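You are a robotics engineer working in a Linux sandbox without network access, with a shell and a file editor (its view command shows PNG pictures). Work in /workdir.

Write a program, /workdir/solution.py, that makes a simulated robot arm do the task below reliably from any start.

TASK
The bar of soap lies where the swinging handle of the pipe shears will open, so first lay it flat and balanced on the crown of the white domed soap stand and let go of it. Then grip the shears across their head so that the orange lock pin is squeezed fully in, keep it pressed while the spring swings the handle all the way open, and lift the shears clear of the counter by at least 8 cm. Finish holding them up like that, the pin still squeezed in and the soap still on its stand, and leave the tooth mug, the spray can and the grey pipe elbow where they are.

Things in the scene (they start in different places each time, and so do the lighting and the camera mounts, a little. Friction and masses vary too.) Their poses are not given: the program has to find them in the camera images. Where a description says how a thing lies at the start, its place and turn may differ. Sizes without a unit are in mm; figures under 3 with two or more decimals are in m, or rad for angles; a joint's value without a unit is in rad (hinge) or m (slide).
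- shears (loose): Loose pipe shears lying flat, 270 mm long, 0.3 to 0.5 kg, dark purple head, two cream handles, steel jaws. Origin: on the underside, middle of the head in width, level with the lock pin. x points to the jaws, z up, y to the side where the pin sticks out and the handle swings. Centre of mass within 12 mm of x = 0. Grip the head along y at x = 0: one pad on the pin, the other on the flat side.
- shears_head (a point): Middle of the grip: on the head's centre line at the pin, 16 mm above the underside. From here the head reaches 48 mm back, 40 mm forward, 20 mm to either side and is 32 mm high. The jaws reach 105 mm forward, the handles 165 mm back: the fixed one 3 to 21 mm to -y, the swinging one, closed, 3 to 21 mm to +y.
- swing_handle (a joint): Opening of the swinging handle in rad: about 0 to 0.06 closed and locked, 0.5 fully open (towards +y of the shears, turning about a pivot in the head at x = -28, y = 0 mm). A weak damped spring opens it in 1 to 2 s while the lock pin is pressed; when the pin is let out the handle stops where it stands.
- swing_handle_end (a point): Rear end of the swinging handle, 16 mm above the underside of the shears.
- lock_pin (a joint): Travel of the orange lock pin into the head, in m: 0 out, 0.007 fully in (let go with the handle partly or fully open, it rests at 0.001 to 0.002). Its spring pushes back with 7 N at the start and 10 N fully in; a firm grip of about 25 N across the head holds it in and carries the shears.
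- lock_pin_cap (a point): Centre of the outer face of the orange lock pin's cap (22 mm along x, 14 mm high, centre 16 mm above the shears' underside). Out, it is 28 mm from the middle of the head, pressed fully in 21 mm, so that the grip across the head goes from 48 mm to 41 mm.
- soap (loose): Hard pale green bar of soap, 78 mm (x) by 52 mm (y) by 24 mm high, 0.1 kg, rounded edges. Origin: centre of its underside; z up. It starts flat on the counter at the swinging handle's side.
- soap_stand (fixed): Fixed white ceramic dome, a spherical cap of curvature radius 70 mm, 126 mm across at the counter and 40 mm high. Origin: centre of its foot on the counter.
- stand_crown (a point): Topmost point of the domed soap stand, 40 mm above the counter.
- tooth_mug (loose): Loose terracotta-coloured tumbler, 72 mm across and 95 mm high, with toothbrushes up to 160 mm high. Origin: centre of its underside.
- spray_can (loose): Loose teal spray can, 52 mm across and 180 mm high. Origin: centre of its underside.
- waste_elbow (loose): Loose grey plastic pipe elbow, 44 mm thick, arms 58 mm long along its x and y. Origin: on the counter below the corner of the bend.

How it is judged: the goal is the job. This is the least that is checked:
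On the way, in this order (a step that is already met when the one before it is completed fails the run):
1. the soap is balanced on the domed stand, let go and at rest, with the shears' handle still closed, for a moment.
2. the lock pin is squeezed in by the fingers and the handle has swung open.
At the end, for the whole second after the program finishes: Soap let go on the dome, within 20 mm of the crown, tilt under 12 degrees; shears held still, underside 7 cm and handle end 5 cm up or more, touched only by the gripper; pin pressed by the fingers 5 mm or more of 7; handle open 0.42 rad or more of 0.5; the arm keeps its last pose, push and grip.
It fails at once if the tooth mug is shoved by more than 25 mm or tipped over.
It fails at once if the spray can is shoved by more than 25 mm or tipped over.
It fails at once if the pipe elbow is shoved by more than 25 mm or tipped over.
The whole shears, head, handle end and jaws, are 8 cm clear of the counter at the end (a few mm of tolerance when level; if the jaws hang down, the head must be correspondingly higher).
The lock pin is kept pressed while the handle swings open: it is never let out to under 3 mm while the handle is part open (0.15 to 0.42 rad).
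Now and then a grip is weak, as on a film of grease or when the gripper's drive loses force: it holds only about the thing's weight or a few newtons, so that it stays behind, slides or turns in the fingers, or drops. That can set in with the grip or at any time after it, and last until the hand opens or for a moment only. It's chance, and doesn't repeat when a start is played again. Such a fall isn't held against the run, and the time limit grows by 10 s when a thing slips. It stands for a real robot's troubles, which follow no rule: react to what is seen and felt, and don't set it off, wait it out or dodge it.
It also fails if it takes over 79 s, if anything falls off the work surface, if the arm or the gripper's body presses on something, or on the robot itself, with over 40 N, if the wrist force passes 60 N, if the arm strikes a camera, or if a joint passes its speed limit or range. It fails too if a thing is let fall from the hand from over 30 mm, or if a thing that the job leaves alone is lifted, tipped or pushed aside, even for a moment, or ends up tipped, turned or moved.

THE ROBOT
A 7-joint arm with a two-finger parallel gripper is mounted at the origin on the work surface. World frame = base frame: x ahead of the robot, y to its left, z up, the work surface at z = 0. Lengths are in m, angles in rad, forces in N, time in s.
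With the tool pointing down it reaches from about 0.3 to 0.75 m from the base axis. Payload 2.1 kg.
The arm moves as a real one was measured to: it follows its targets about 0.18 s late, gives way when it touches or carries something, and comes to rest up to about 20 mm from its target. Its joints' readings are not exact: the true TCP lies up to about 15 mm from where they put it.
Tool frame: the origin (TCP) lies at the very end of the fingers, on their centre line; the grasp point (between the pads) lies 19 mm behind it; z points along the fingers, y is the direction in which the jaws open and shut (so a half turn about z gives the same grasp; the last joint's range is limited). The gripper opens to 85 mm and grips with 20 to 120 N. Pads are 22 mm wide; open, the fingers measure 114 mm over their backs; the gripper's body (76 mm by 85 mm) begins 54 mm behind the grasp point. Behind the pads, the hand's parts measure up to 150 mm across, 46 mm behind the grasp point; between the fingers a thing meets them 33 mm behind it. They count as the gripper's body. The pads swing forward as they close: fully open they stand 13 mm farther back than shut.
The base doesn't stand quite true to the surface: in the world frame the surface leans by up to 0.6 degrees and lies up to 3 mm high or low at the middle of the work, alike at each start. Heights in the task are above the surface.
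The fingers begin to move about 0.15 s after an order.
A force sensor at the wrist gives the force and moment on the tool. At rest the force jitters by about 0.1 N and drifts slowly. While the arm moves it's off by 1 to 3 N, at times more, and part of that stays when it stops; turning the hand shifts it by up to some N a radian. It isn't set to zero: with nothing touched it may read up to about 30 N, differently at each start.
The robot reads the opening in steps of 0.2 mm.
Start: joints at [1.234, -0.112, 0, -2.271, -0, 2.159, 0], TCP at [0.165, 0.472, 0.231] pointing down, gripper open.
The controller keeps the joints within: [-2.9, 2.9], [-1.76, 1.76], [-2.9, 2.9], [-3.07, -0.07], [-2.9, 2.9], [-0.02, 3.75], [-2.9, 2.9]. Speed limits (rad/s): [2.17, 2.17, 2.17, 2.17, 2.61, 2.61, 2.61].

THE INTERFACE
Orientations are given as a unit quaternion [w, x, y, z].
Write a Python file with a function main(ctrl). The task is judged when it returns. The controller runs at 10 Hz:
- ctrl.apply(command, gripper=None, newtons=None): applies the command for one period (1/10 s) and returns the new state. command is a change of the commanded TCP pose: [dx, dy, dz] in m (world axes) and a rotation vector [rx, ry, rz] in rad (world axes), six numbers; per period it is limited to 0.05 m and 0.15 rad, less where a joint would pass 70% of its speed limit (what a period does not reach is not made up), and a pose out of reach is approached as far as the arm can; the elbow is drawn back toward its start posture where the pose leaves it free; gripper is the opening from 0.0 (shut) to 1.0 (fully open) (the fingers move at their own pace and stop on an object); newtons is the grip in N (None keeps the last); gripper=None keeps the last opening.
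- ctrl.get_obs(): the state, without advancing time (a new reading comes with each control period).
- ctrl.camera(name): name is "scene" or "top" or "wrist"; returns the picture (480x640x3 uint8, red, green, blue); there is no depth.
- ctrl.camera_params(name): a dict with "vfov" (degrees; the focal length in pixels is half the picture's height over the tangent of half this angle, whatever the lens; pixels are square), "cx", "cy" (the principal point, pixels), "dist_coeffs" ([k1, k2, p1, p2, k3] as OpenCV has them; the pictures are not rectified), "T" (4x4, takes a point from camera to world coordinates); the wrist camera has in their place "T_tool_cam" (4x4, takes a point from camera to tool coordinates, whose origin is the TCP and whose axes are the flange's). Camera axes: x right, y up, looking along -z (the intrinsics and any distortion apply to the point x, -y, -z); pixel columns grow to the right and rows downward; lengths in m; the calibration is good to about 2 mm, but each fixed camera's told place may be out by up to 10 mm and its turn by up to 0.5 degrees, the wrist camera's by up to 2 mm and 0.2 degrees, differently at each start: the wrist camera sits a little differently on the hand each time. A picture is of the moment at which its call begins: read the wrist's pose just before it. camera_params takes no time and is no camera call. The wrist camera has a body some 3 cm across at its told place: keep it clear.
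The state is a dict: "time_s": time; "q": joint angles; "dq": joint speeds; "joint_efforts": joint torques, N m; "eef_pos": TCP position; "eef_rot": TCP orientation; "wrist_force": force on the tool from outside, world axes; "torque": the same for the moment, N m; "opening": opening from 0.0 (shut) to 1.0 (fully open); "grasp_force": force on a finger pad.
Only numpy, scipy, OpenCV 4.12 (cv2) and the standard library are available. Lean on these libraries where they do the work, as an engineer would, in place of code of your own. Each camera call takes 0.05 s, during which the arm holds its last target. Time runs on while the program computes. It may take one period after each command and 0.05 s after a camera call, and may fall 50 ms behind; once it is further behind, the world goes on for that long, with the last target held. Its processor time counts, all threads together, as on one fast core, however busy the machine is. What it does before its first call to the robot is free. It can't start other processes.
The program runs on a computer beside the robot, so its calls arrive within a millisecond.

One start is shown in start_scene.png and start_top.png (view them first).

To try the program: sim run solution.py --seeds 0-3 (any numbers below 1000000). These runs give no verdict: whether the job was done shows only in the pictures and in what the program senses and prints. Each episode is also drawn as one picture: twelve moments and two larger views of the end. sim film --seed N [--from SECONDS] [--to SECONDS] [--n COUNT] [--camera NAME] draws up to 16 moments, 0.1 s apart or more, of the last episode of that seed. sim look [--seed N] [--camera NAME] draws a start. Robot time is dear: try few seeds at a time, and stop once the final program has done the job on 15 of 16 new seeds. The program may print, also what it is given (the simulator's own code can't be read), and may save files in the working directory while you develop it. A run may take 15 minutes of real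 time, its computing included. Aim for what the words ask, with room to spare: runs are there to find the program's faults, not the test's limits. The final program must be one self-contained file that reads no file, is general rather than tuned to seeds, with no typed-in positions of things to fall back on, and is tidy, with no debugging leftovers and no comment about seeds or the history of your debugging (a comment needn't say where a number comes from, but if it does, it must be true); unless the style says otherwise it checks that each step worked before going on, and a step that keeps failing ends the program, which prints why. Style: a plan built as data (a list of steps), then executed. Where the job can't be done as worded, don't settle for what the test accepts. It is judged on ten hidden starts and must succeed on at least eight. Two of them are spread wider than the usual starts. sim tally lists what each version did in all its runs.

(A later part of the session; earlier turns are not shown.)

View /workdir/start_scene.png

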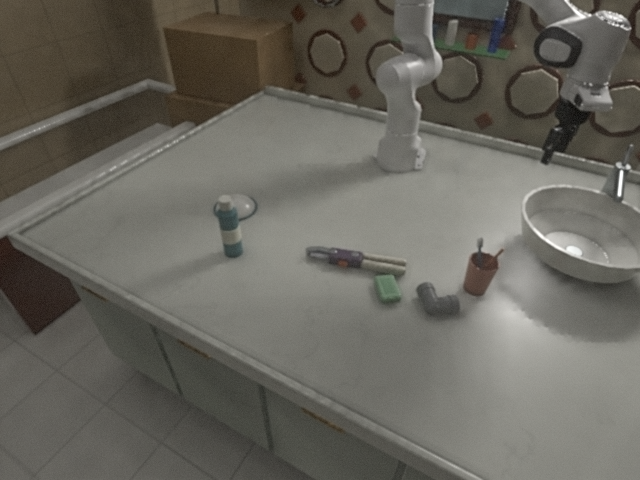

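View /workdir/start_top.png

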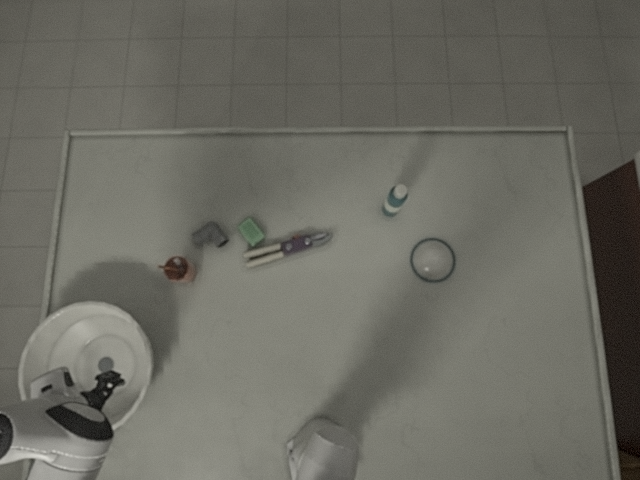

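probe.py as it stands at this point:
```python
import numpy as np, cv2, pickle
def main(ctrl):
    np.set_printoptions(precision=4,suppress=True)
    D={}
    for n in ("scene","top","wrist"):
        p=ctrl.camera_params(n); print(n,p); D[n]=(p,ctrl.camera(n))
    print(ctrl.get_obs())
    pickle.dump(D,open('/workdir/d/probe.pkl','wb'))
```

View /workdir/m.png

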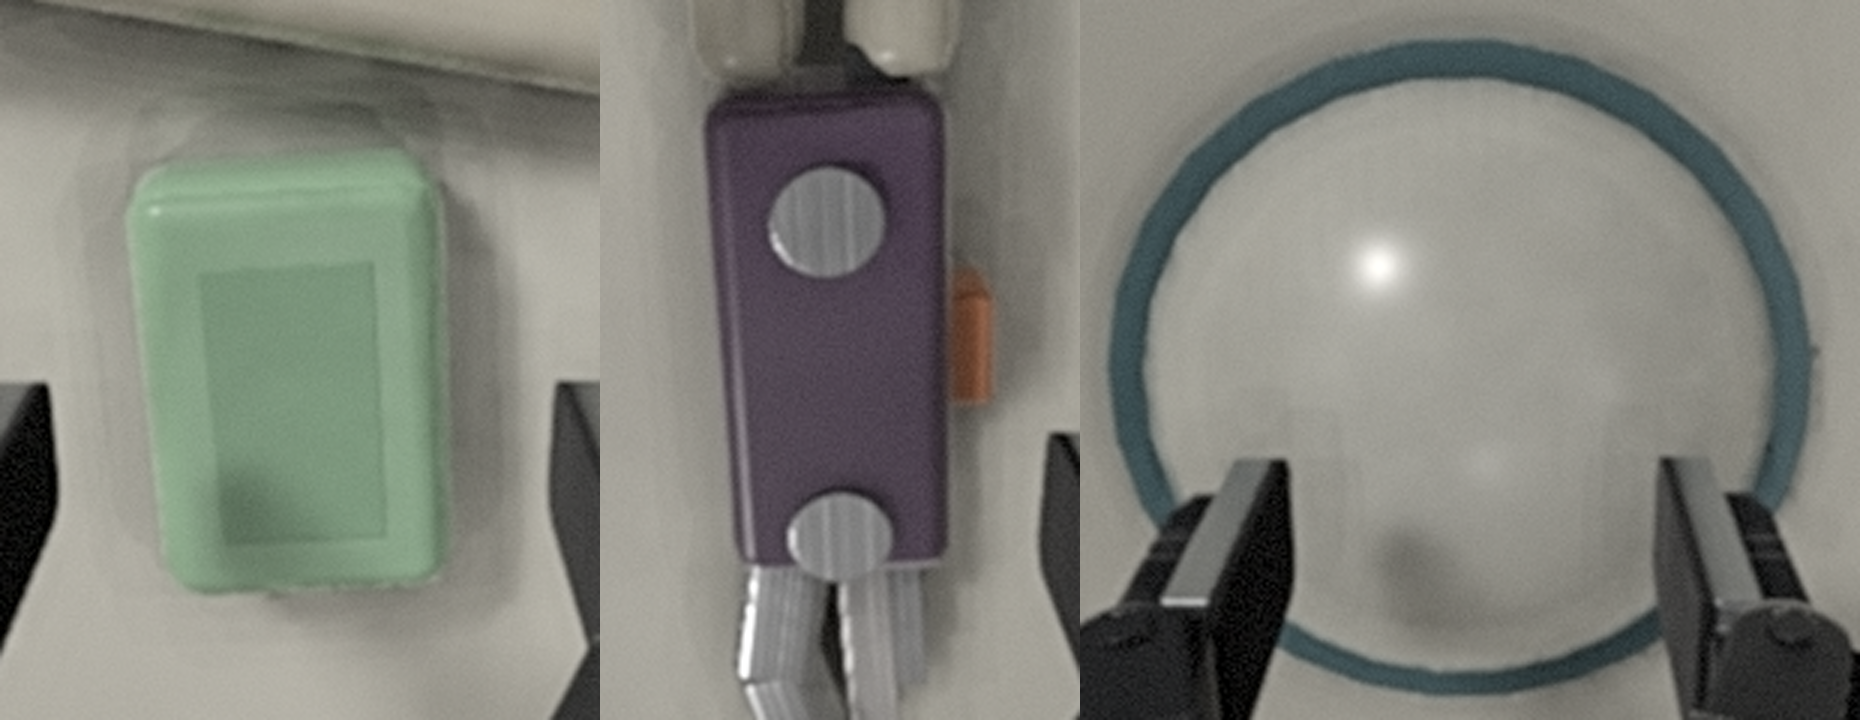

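```bash
cd /workdir; cat > probe.py <<'E'
import pickle,time
def main(ctrl):
    D={n:(ctrl.camera_params(n),ctrl.camera(n)) for n in ("scene","top")}
    pickle.dump(D,open('/workdir/d/still_%d.pkl'%time.time_ns(),'wb'))
E
for s in 5 19 25 53 61 65 70; do sim run probe.py --seeds $s | head -1; mv d/still_1*.pkl d/s$s.pkl; done; cp d/probe.pkl d/s7.pkl; ls d
cat > part1.py <<'E'
"""Balance the soap on its stand, then squeeze the shears open and hold them up.

The fixed cameras give a rough map of the counter; the wrist camera then measures each
thing relative to the hand by fitting its known shape to its outline. The job itself is
the list PLAN at the end of the file. Units are m, rad, N and s.
"""
from collections import deque, namedtuple
from itertools import product

import cv2
import numpy as np
from scipy.optimize import least_squares
from scipy.spatial.transform import Rotation

cv2.setNumThreads(1)


class StepFailed(Exception):
    """A step did not have the effect it should have."""


def require(condition, reason):
    if not condition:
        raise StepFailed(reason)


# ---------------------------------------------------------------- geometry
# A pose is the array [x, y, z, yaw, pitch, roll]. For the hand, zero angles mean fingers
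# straight down and jaws along the world's y axis.

X, Y, Z, YAW, PITCH, ROLL = range(6)
FINGERS_DOWN = Rotation.from_euler("x", np.pi)


def turn(pose):
    return Rotation.from_euler("ZYX", pose[YAW:])


def to_world(pose, points):
    return turn(pose).apply(points) + pose[:3]


def to_local(pose, points):
    return turn(pose).apply(points - pose[:3], inverse=True)


def changed(pose, **values):
    """A copy of the pose with some of x, y, z, yaw, pitch and roll replaced."""
    pose = np.array(pose, float)
    for name, value in values.items():
        pose["x y z yaw pitch roll".split().index(name)] = value
    return pose


def wrap(angle):
    return (angle + np.pi) % (2 * np.pi) - np.pi


def circle(radius, z, count=48):
    angles = np.linspace(0, 2 * np.pi, count, endpoint=False)
    return np.c_[radius * np.cos(angles), radius * np.sin(angles), np.full(count, z)]


def rounded_box(low, high, radius):
    """Points on the corners of a box with rounded edges."""
    low, high = np.add(low, radius), np.subtract(high, radius)
    octant = np.array([d for d in product(range(3), repeat=3) if max(d) == 2], float)
    octant /= np.linalg.norm(octant, axis=1, keepdims=True)
    return np.vstack([np.where(np.array(side) > 0, high, low) + radius * octant * side
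                      for side in product((-1, 1), repeat=3)])


# ---------------------------------------------------------------- the things

SOAP_WIDTH, SOAP_HEIGHT = 0.052, 0.024
CROWN_HEIGHT, RIM_RADIUS = 0.040, 0.068
PIN_CAP = np.array([0.0, 0.026, 0.020])
HANDLE_PIVOT = np.array([-0.028, 0.0, 0.016])

# hull: points whose convex hull is the coloured part; hue: its direction in the plane of
# (red - green, blue - green); spread: how far the hue may differ; depth: least saturation.
Shape = namedtuple("Shape", "name hull hue spread depth")
SOAP = Shape("soap", rounded_box((-0.039, -0.026, 0), (0.039, 0.026, SOAP_HEIGHT), 0.005),
             np.radians(-142), np.radians(22), 0.14)
HEAD = Shape("shears", rounded_box((-0.048, -0.020, 0), (0.040, 0.020, 0.032), 0.004),
             np.radians(58), np.radians(25), 0.12)
RIM = Shape("soap stand", np.vstack([circle(RIM_RADIUS, 0.0), circle(RIM_RADIUS, 0.003)]),
            np.radians(165), np.radians(28), 0.12)
CAN = Shape("spray can", np.vstack([circle(0.026, 0.0), circle(0.026, 0.148)]),
            np.radians(170), np.radians(25), 0.08)
MUG = Shape("tooth mug", np.vstack([circle(0.033, 0.0), circle(0.036, 0.095)]),
            np.radians(-15), np.radians(25), 0.15)


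# ---------------------------------------------------------------- seeing

class View:
    """One picture, white-balanced on the counter, with the place it was taken from."""

    def __init__(self, picture, params, camera_to_world):
        height, width = picture.shape[:2]
        self.focal = height / 2 / np.tan(np.radians(params["vfov"]) / 2)
        self.matrix = np.array([[self.focal, 0, params["cx"]],
                                [0, self.focal, params["cy"]], [0, 0, 1]])
        self.distortion = np.asarray(params["dist_coeffs"], float)
        self.origin = camera_to_world[:3, 3]
        self.axes = camera_to_world[:3, :3] * [1, -1, -1]

        grid = np.mgrid[4:height:8, 4:width:8]
        ground = self.on_plane(np.c_[grid[1].ravel(), grid[0].ravel()], 0.0)
        in_reach = ((ground[:, X] > 0.2) & (np.hypot(ground[:, X], ground[:, Y]) < 0.9))
        smooth = cv2.GaussianBlur(picture.astype(np.float32), (0, 0), 0.8) + 4
        samples = smooth[4::8, 4::8].reshape(-1, 3)[in_reach]
        samples = samples[samples[:, 1] >= np.percentile(samples[:, 1], 35)]
        white = np.median(samples / samples[:, 1:2], axis=0) * np.median(samples[:, 1])
        red, green, blue = (c / np.float32(w) for c, w in zip(cv2.split(smooth), white))
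        self.light = (red + green + blue) / 3
        self.red, self.blue = red - green, blue - green
        self.depth = cv2.magnitude(self.red, self.blue) / self.light
        self.in_reach = cv2.resize(in_reach.reshape(grid[0].shape).astype(np.uint8),
                                   (width, height), interpolation=cv2.INTER_NEAREST) > 0

    def undistort(self, pixels):
        pixels = np.asarray(pixels, float).reshape(-1, 1, 2)
        return cv2.undistortPoints(pixels, self.matrix, self.distortion).reshape(-1, 2)

    def on_plane(self, pixels, z):
        """The points at height z that are seen in these pixels."""
        flat = self.undistort(pixels)
        rays = np.c_[flat, np.ones(len(flat))] @ self.axes.T
        return self.origin + rays * ((z - self.origin[Z]) / np.minimum(rays[:, 2:], -1e-3))

    def pinhole(self, points):
        local = (points - self.origin) @ self.axes
        return local[:, :2] / np.maximum(local[:, 2:], 1e-2)

    def pixels(self, points):
        flat = self.pinhole(points).clip(-2, 2)
        k1, k2, p1, p2, k3 = self.distortion
        x, y = flat.T
        r2 = x * x + y * y
        radial = 1 + r2 * (k1 + r2 * (k2 + r2 * k3))
        bent = np.c_[x * radial + 2 * p1 * x * y + p2 * (r2 + 2 * x * x),
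                     y * radial + 2 * p2 * x * y + p1 * (r2 + 2 * y * y)]
        return bent * self.focal + self.matrix[:2, 2]

    def sample(self, channel, points):
        """The channel's values where an array of world points (rows, columns, 3) is seen."""
        where = self.pixels(points.reshape(-1, 3)).reshape(*points.shape[:2], 2)
        return cv2.remap(channel, where.astype(np.float32), None, cv2.INTER_LINEAR,
                         borderMode=cv2.BORDER_REPLICATE)

    def tint(self, shape):
        """How strongly each pixel has the shape's colour; zero where the hue is another."""
        along = self.red * float(np.cos(shape.hue)) + self.blue * float(np.sin(shape.hue))
        return along * (along > self.depth * self.light * float(np.cos(shape.spread)))

    def mask(self, shape):
        return ((self.tint(shape) > 0) & (self.depth > shape.depth) & self.in_reach)


def disc(radius):
    return cv2.getStructuringElement(cv2.MORPH_ELLIPSE, (2 * radius + 1, 2 * radius + 1))


def largest_blob(mask, name, thinnest=1, gap=0):
    """The largest patch, without strands thinner than and across gaps narrower than given."""
    mask = cv2.morphologyEx(mask.astype(np.uint8), cv2.MORPH_OPEN, disc(thinnest))
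    count, labels = cv2.connectedComponents(cv2.dilate(mask, disc(gap)))
    require(count > 1, f"the {name} cannot be seen")
    areas = np.bincount(labels[mask > 0])
    require(areas.max() > 60, f"too little of the {name} can be seen")
    return (labels == areas.argmax()) & (mask > 0)


def outline(view, shape, blob, hidden=None):
    """Pixels on the convex outline of a blob, at half the strength of its colour."""
    tint = view.tint(shape)
    near = cv2.dilate(blob.astype(np.uint8), disc(2)) > 0
    body = (near & (tint > 0.5 * np.median(tint[blob]))).astype(np.uint8)
    contours, _ = cv2.findContours(body, cv2.RETR_EXTERNAL, cv2.CHAIN_APPROX_NONE)
    edge = np.vstack(contours)[:, 0]
    keep = beyond_hull(edge.astype(float), edge.astype(float)) > -1.5
    keep &= np.all((edge > 2) & (edge < np.array(body.shape[::-1]) - 3), axis=1)
    if hidden is not None:
        keep &= cv2.dilate(hidden.astype(np.uint8), disc(4))[edge[:, 1], edge[:, 0]] == 0
    require(keep.sum() >= 20, f"too little of the outline of the {shape.name} can be seen")
    return edge[keep][::1 + keep.sum() // 200]


def beyond_hull(points, cloud):
    """How far each 2-D point lies outside the convex hull of a cloud (negative inside)."""
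    hull = cloud[cv2.convexHull(cloud.astype(np.float32), returnPoints=False)[:, 0]]
    sides = np.roll(hull, -1, axis=0) - hull
    normals = sides[:, ::-1] * [1, -1] / (np.linalg.norm(sides, axis=1, keepdims=True) + 1e-12)
    return (points @ normals.T - np.sum(hull * normals, axis=1)).max(axis=1)


def fit_pose(view, shape, edge, guess, free, tolerance=1.5):
    """Adjust the free parts of a pose until the shape's silhouette runs along the edge."""
    free = list(free)
    seen = view.undistort(edge) * view.focal
    scale = np.array([0.02, 0.02, 0.02, 0.5, 0.2, 0.2])[free]
    pose = np.array(guess, float)

    def misfit(step):
        pose[free] = guess[free] + step * scale
        model = view.pinhole(to_world(pose, shape.hull)) * view.focal
        return np.r_[beyond_hull(seen, model) + 0.5, step]  # edge pixels lie just inside

    step = np.zeros(len(free))
    for loss in ("soft_l1", "cauchy"):
        step = least_squares(misfit, step, loss=loss, xtol=1e-3, ftol=1e-3, max_nfev=25).x
    error = np.percentile(np.abs(misfit(step)[:len(seen)]), 70)
    require(error < tolerance,
            f"what is seen does not fit the {shape.name} ({error:.1f} pixels off)")
    return pose


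def first_guess(view, shape, blob, z=0.0):
    """Pose of a shape standing at height z, from the box round its blob."""
    rows, columns = np.nonzero(blob)
    middle = (shape.hull.max(axis=0) + shape.hull.min(axis=0)) / 2
    points = view.on_plane(np.c_[columns, rows][::1 + len(rows) // 1500], z + middle[Z])
    box = cv2.boxPoints(cv2.minAreaRect(points[:, :2].astype(np.float32)))
    length = max(box[1] - box[0], box[2] - box[1], key=np.linalg.norm)
    return np.array([*box.mean(axis=0), z, np.arctan2(length[1], length[0]), 0, 0])


def plan_grid(centre, half_size, cell, z):
    """World points of a square map at height z; rows run along x and columns along y."""
    steps = np.arange(-half_size, half_size + cell / 2, cell)
    return np.stack(np.meshgrid(centre[X] + steps, centre[Y] + steps, [z], indexing="ij"),
                    axis=-1)[:, :, 0]


def fingers_in(view):
    return (view.light < 0.45) & (view.depth < 0.2)


def see_soap(view, guess=None, free=(X, Y, YAW)):
    blob = largest_blob(view.mask(SOAP), SOAP.name)
    guess = first_guess(view, SOAP, blob) if guess is None else guess
    return fit_pose(view, SOAP, outline(view, SOAP, blob, fingers_in(view)), guess, free)


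def see_shears(view, guess=None, free=(X, Y, YAW)):
    blob = largest_blob(view.mask(HEAD), HEAD.name, gap=2)
    edge = outline(view, HEAD, blob)
    if guess is None:
        guess = fit_pose(view, HEAD, edge, first_guess(view, HEAD, blob), (X, Y, YAW), 4.0)
        other_way = np.r_[to_world(guess, [-0.008, 0, 0]), wrap(guess[YAW] + np.pi), 0, 0]
        guess = max(guess, other_way, key=lambda pose: pin_colour(view, pose))
    return fit_pose(view, HEAD, edge, guess, free, 2.0)


def pin_colour(view, shears):
    """How orange the picture is where the lock pin should be."""
    points = to_world(shears, PIN_CAP + [[x, 0, 0] for x in np.linspace(-0.008, 0.008, 9)])
    return view.sample((view.red - view.blue) / view.light, points[None]).mean()


def see_stand(view, centre, search, cell, free=()):
    """Find the dark teal rim round the dome within a distance of a centre."""
    grid = plan_grid(centre, search + 0.09, cell, centre[Z])
    teal = view.sample(np.minimum(view.tint(RIM) / view.light, 0.15) * view.in_reach, grid)
    radii = np.linalg.norm(plan_grid(np.zeros(3), 0.085, cell, 0.0), axis=-1)
    ring = np.exp(-((radii - RIM_RADIUS + 0.003) / 0.005) ** 2)
    score = cv2.filter2D(teal, -1, (ring / ring.sum() - 0.5 / ring.size).astype(np.float32),
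                         borderType=cv2.BORDER_CONSTANT)
    require(score.max() > 0.01, "the soap stand cannot be seen")
    pose = np.r_[grid.reshape(-1, 3)[score.argmax()], 0, 0, 0]
    if not free:
        return pose
    band = np.zeros(view.light.shape, np.uint8)
    for radius, value in ((RIM_RADIUS + 0.010, 1), (RIM_RADIUS - 0.014, 0)):
        rim = view.pixels(to_world(pose, circle(radius, 0.0)))
        cv2.fillPoly(band, [np.round(rim).astype(np.int32)], value)
    blob = view.mask(RIM) & (band > 0)
    require(blob.sum() > 200, "too little of the soap stand can be seen")
    hidden = fingers_in(view) | view.mask(SOAP)
    return fit_pose(view, RIM, outline(view, RIM, blob, hidden), pose, free)


def see_upright(view, shape, thinnest, gap):
    blob = largest_blob(view.mask(shape), shape.name, thinnest, gap)
    edge = outline(view, shape, blob)
    return fit_pose(view, shape, edge, first_guess(view, shape, blob), (X, Y), 4.0)


def see_elbow(view, known):
    """Points along the arms of the darkest L-shaped patch that is none of the known things."""
    cell, radius = 0.004, 0.022
    grid = plan_grid(np.array([0.55, 0.0]), 0.5, cell, radius)
    taken = ~view.in_reach | (view.depth > 0.2)
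    taken = taken.astype(np.uint8)
    for points in known:
        hull = cv2.convexHull(np.round(view.pixels(points)).astype(np.int32))
        cv2.fillConvexPoly(taken, hull, 1)
    ground = cv2.medianBlur(np.clip(view.light * 100, 0, 255).astype(np.uint8), 61) / 100
    dark = np.clip(1 - view.light / np.maximum(ground, 0.1), 0, 0.5) * (1 - taken)
    dark = view.sample(dark.astype(np.float32), grid)
    patch = plan_grid(np.zeros(3), 0.08, cell, 0.0)
    along = np.linspace(0, 0.042, 4)[:, None]
    spine = np.vstack([along * [1, 0, 0], along * [0, 1, 0]])
    best = (0.0, None)
    for yaw in np.arange(0, 2 * np.pi, np.pi / 12):
        arms = Rotation.from_euler("z", yaw).apply(spine)
        distance = np.linalg.norm(patch[:, :, None] - arms, axis=-1).min(axis=-1)
        inside, around = distance < radius, (distance >= radius) & (distance < radius + 0.012)
        score = cv2.filter2D(dark, -1, (inside / inside.sum() - 0.7 * around / around.sum()))
        if score.max() > best[0]:
            best = (score.max(), arms + grid.reshape(-1, 3)[score.argmax()])
    require(best[0] > 0.08, "the pipe elbow cannot be seen")
    return best[1]
E
cat > t1.py <<'E'
from part1 import *
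import pickle,time,sys
np.set_printoptions(precision=1,suppress=True,linewidth=200)
def draw(im,v,pts,c):
    cv2.polylines(im,[cv2.convexHull(np.round((v.pixels(pts)+.5)*im.shape[1]/640-.5).astype(np.int32))],True,c,1)
def survey(pic,p):
    t=time.process_time()
    v=View(pic,p,p['T']);im=cv2.resize(pic[...,::-1],None,fx=2,fy=2,interpolation=cv2.INTER_CUBIC)
    soap=see_soap(v);sh=see_shears(v);st=see_stand(v,np.array([.55,0,0]),.45,.003)
    can=see_upright(v,CAN,2,8);mug=see_upright(v,MUG,2,0)
    known=[to_world(a,b.hull) for a,b in((soap,SOAP),(sh,HEAD),(st,RIM),(can,CAN),(mug,MUG))]+[to_world(sh,rounded_box((-.165,-.025,0),(.105,.025,.03),.002))]
    el=see_elbow(v,known);t=time.process_time()-t
    for k in known: draw(im,v,k,(0,255,255))
    for e in el: draw(im,v,circle(.022,0)+e,(255,0,255))
    o=np.r_[to_world(sh, [-0.008, 0, 0]), sh[YAW] + np.pi, 0, 0]
    so=changed(soap,yaw=wrap(2*soap[3])/2)
    print('%.2fs'%t,'soap',so[:2]*1e3,'sh',sh[:2]*1e3,'%.0f'%np.degrees(sh[3]),'pin %.2f %.2f'%(pin_colour(v,sh),pin_colour(v,o)),'can/soap',to_local(so,can[:3])[:2]*1e3,'can/sh',to_local(sh,can[:3])[:2]*1e3,'mug/soap',to_local(so,mug[:3])[:2]*1e3,'elb/sh',to_local(sh,el)[np.argmin(np.linalg.norm(to_local(sh,el)[:,:2]-[-.15,.075],axis=1)),:2]*1e3)
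    return im
if __name__=='__main__':
  ims=[]
  for s in (5,7,19,25,53,61,65,70):
    p,pic=pickle.load(open(f'd/s{s}.pkl','rb'))['top'];print(s,end=' ')
    ims.append(survey(pic,p)[240:660,300:1000])
  cv2.imwrite('m.png',np.vstack([np.hstack(ims[i:i+2]) for i in range(0,8,2)]))
  D=pickle.load(open('d/p2.pkl','rb'))
  for n,o,pic in D['shots']:
    T=np.eye(4);T[:3,:3]=Rotation.from_quat(o['eef_rot'],scalar_first=True).as_matrix();T[:3,3]=o['eef_pos']
    t=time.process_time();v=View(pic,D['P']['wrist'],T@D['P']['wrist']['T_tool_cam']);t1=time.process_time()
    for nm,f in (('soap',lambda:see_soap(v,None,(X,Y,Z,YAW))),('soap6',lambda:see_soap(v,None,range(6))),('head',lambda:see_shears(v,None,(X,Y,Z,YAW))),('stand',lambda:see_stand(v,np.array([.4725,-.3228,0]),.04,.002,(X,Y,Z)))):
      t2=time.process_time()
      try: r=f();print(n,nm,r[:3]*1e3,np.degrees(r[3:]),'%.3f %.3f'%(t1-t,time.process_time()-t2))
      except StepFailed as e: print('   ',n,nm,e)
E
python3 t1.py
```

View /workdir/m.png

```text
seed 5: ran (1.4 s)
seed 19: ran (1.4 s)
seed 25: ran (1.4 s)
seed 53: ran (1.4 s)
seed 61: ran (1.4 s)
seed 65: ran (1.4 s)
seed 70: ran (1.4 s)
p2.pkl
probe.pkl
s19.pkl
s25.pkl
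s5.pkl
s53.pkl
s61.pkl
s65.pkl
s7.pkl
s70.pkl
5 0.49s soap [683.6 -71.6] sh [ 566.1 -159.5] -110 pin 0.16 -0.01 can/soap [-27.   96.5] can/sh [-223.4   87.1] mug/soap [ 120.5 -318.2] elb/sh [-415.3 -526.9]
7 0.48s soap [711.8  86.2] sh [609.  -15.7] -101 pin 0.13 -0.01 can/soap [-21.4 -92.3] can/sh [-25.1  85.2] mug/soap [-282.1 -545.1] elb/sh [-202.    75.8]
19 
Traceback (most recent call last):
  File "/workdir/t1.py", line 23, in <module>
    ims.append(survey(pic,p)[240:660,300:1000])
               ~~~~~~^^^^^^^
  File "/workdir/t1.py", line 10, in survey
    can=see_upright(v,CAN,2,8);mug=see_upright(v,MUG,2,0)
                                   ~~~~~~~~~~~^^^^^^^^^^^
  File "/workdir/part1.py", line 288, in see_upright
    return fit_pose(view, shape, edge, first_guess(view, shape, blob), (X, Y), 4.0)
  File "/workdir/part1.py", line 215, in fit_pose
    require(error < tolerance,
    ~~~~~~~^^^^^^^^^^^^^^^^^^^
  File "/workdir/part1.py", line 24, in require
    raise StepFailed(reason)
part1.StepFailed: what is seen does not fit the tooth mug (10.1 pixels off)
```

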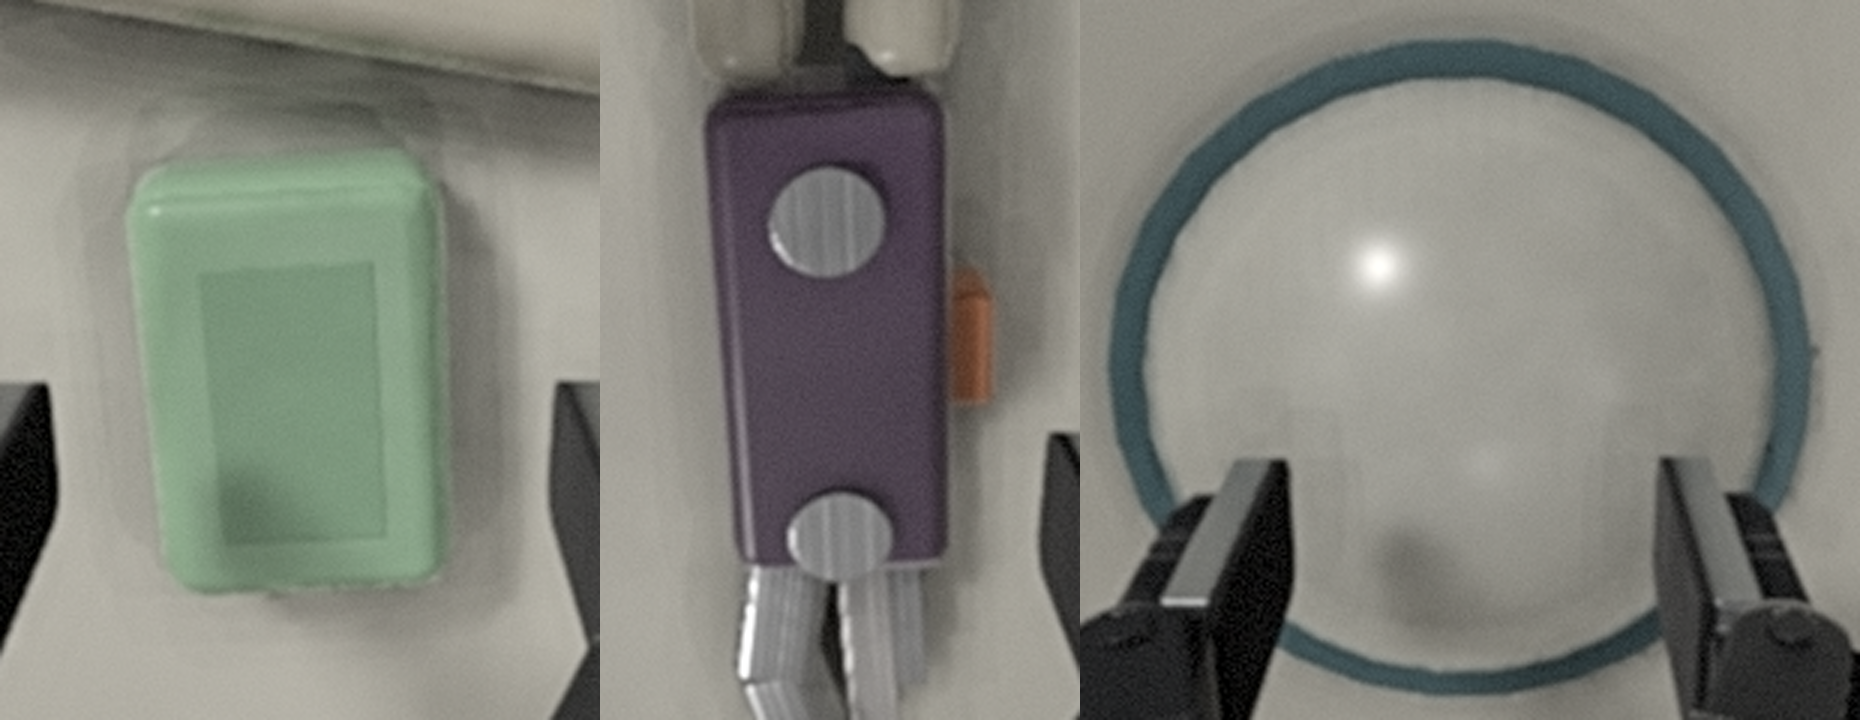

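```bash
cd /workdir; python3 - <<'E'
s=open('part1.py').read()
s=s.replace("in_reach = ((ground[:, X] > 0.2) & (np.hypot(ground[:, X], ground[:, Y]) < 0.9))","in_reach = ((ground[:, X] > 0.2) & (np.abs(ground[:, Y]) < 0.6)\n                    & (np.hypot(ground[:, X], ground[:, Y]) < 0.9))")
open('part1.py','w').write(s)
from part1 import *
import pickle
ims=[]
for s in (5,7,19,25,53,61):
    p,pic=pickle.load(open(f'd/s{s}.pkl','rb'))['top'];v=View(pic,p,p['T']);im=pic[...,::-1].copy();im[~v.in_reach]//=2
    for sh,c in((SOAP,(0,255,0)),(HEAD,(255,0,255)),(RIM,(255,0,0)),(CAN,(255,255,0)),(MUG,(0,0,255))): im[v.mask(sh)]=c
    ims.append(im)
cv2.imwrite('m0.png',np.vstack([np.hstack(ims[i:i+3]) for i in range(0,6,3)]))
E
python3 t1.py
```

View /workdir/m0.png

```text
5 0.49s soap [683.6 -71.6] sh [ 566.1 -159.5] -110 pin 0.16 -0.01 can/soap [-27.   96.5] can/sh [-223.4   87.1] mug/soap [ 120.4 -318.1] elb/sh [-415.3 -526.9]
7 0.47s soap [711.8  86.3] sh [609.  -15.7] -101 pin 0.14 -0.01 can/soap [-21.1 -92.4] can/sh [-25.1  85.2] mug/soap [-280.3 -546. ] elb/sh [-202.    75.8]
19 0.47s soap [721.5  23.2] sh [608.5 -64.5] -110 pin 0.13 -0.00 can/soap [  33.  -134.9] can/sh [ 13.  115.7] mug/soap [ -40.5 -485.8] elb/sh [-280.2  -85. ]
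25 0.47s soap [ 642.3 -143.3] sh [ 526.6 -203.8] -130 pin 0.09 -0.02 can/soap [ 36.5 119.2] can/sh [-245.    41.8] mug/soap [  47.6 -179.9] elb/sh [-277.2 -626.7]
53 0.47s soap [621.5 126.5] sh [563.5  -6.8] -78 pin 0.12 -0.00 can/soap [  56.3 -248.3] can/sh [125.2 159.4] mug/soap [-161.7 -412.6] elb/sh [-196.   148.8]
61 0.48s soap [638. -72.] sh [ 525.8 -156.2] -105 pin 0.15 -0.01 can/soap [ 43.2 -96.4] can/sh [-33.3 157.2] mug/soap [-68.4 501.9] elb/sh [-397.3  -28.2]
65 0.48s soap [670.6 -74.8] sh [ 574.1 -159.7] -99 pin 0.12 -0.02 can/soap [ 31.1 101.6] can/sh [-183.9  145.7] mug/soap [  47.2 -376.4] elb/sh [-382.6  -34.5]
70 0.49s soap [547.2 101.6] sh [522.6 -16.6] -61 pin 0.10 -0.01 can/soap [ 131.5 -297.3] can/sh [233.4  91. ] mug/soap [-15.7 105.8] elb/sh [-45.1 257.7]
soap25 soap [685.1 -94.6   3.9] [-28.1   0.    0. ] 0.012 0.008
soap25 soap6 [684.8 -95.1   3.8] [-28.1   0.1  -1.9] 0.012 0.010
soap25 head [ 550.9 -126.9  -10.4] [-128.    0.    0.] 0.012 0.014
soap25 stand [ 480.3 -330.4   17. ] [0. 0. 0.] 0.012 0.010
soap13 soap [685.9 -91.9   5.8] [-27.8   0.    0. ] 0.007 0.008
soap13 soap6 [686.  -92.6   5.2] [-27.8  -1.5  -1.9] 0.007 0.010
soap13 head [ 550.4 -125.7   -5.6] [-127.7    0.     0. ] 0.007 0.014
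    soap13 stand the soap stand cannot be seen
soap6 soap [686.2 -90.1   7.4] [-27.7   0.    0. ] 0.004 0.010
soap6 soap6 [686.4 -90.7   6.7] [-27.7  -1.7  -1.3] 0.004 0.013
soap6 head [ 549.7 -125.2    1.4] [-127.7    0.     0. ] 0.004 0.014
    soap6 stand the soap stand cannot be seen
    dome15 soap too little of the soap can be seen
    dome15 soap6 too little of the soap can be seen
dome15 head [ 560.9 -103.6   -7.5] [-127.    0.    0.] 0.003 0.013
dome15 stand [ 474.4 -330.3   12.6] [0. 0. 0.] 0.003 0.010
    dome7 soap the soap cannot be seen
    dome7 soap6 the soap cannot be seen
    dome7 head what is seen does not fit the shears (4.1 pixels off)
dome7 stand [ 475.6 -328.5   11.7] [0. 0. 0.] 0.003 0.013
head15 soap [683.1 -90.5   4.9] [-27.7   0.    0. ] 0.003 0.010
head15 soap6 [683.1 -90.7   4.8] [-27.8  -0.4  -0.9] 0.003 0.010
head15 head [ 549.  -122.6   -5.3] [-127.7    0.     0. ] 0.003 0.014
head15 stand [ 436.5 -391.6  -66.5] [0. 0. 0.] 0.003 0.013
head7 soap [683.5 -88.4   6.8] [-27.4   0.    0. ] 0.005 0.011
head7 soap6 [683.4 -88.4   7. ] [-27.4   0.4  -0.1] 0.005 0.012
head7 head [ 548.7 -121.5   -1.6] [-127.8    0.     0. ] 0.005 0.014
    head7 stand too little of the outline of the soap stand can be seen
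```

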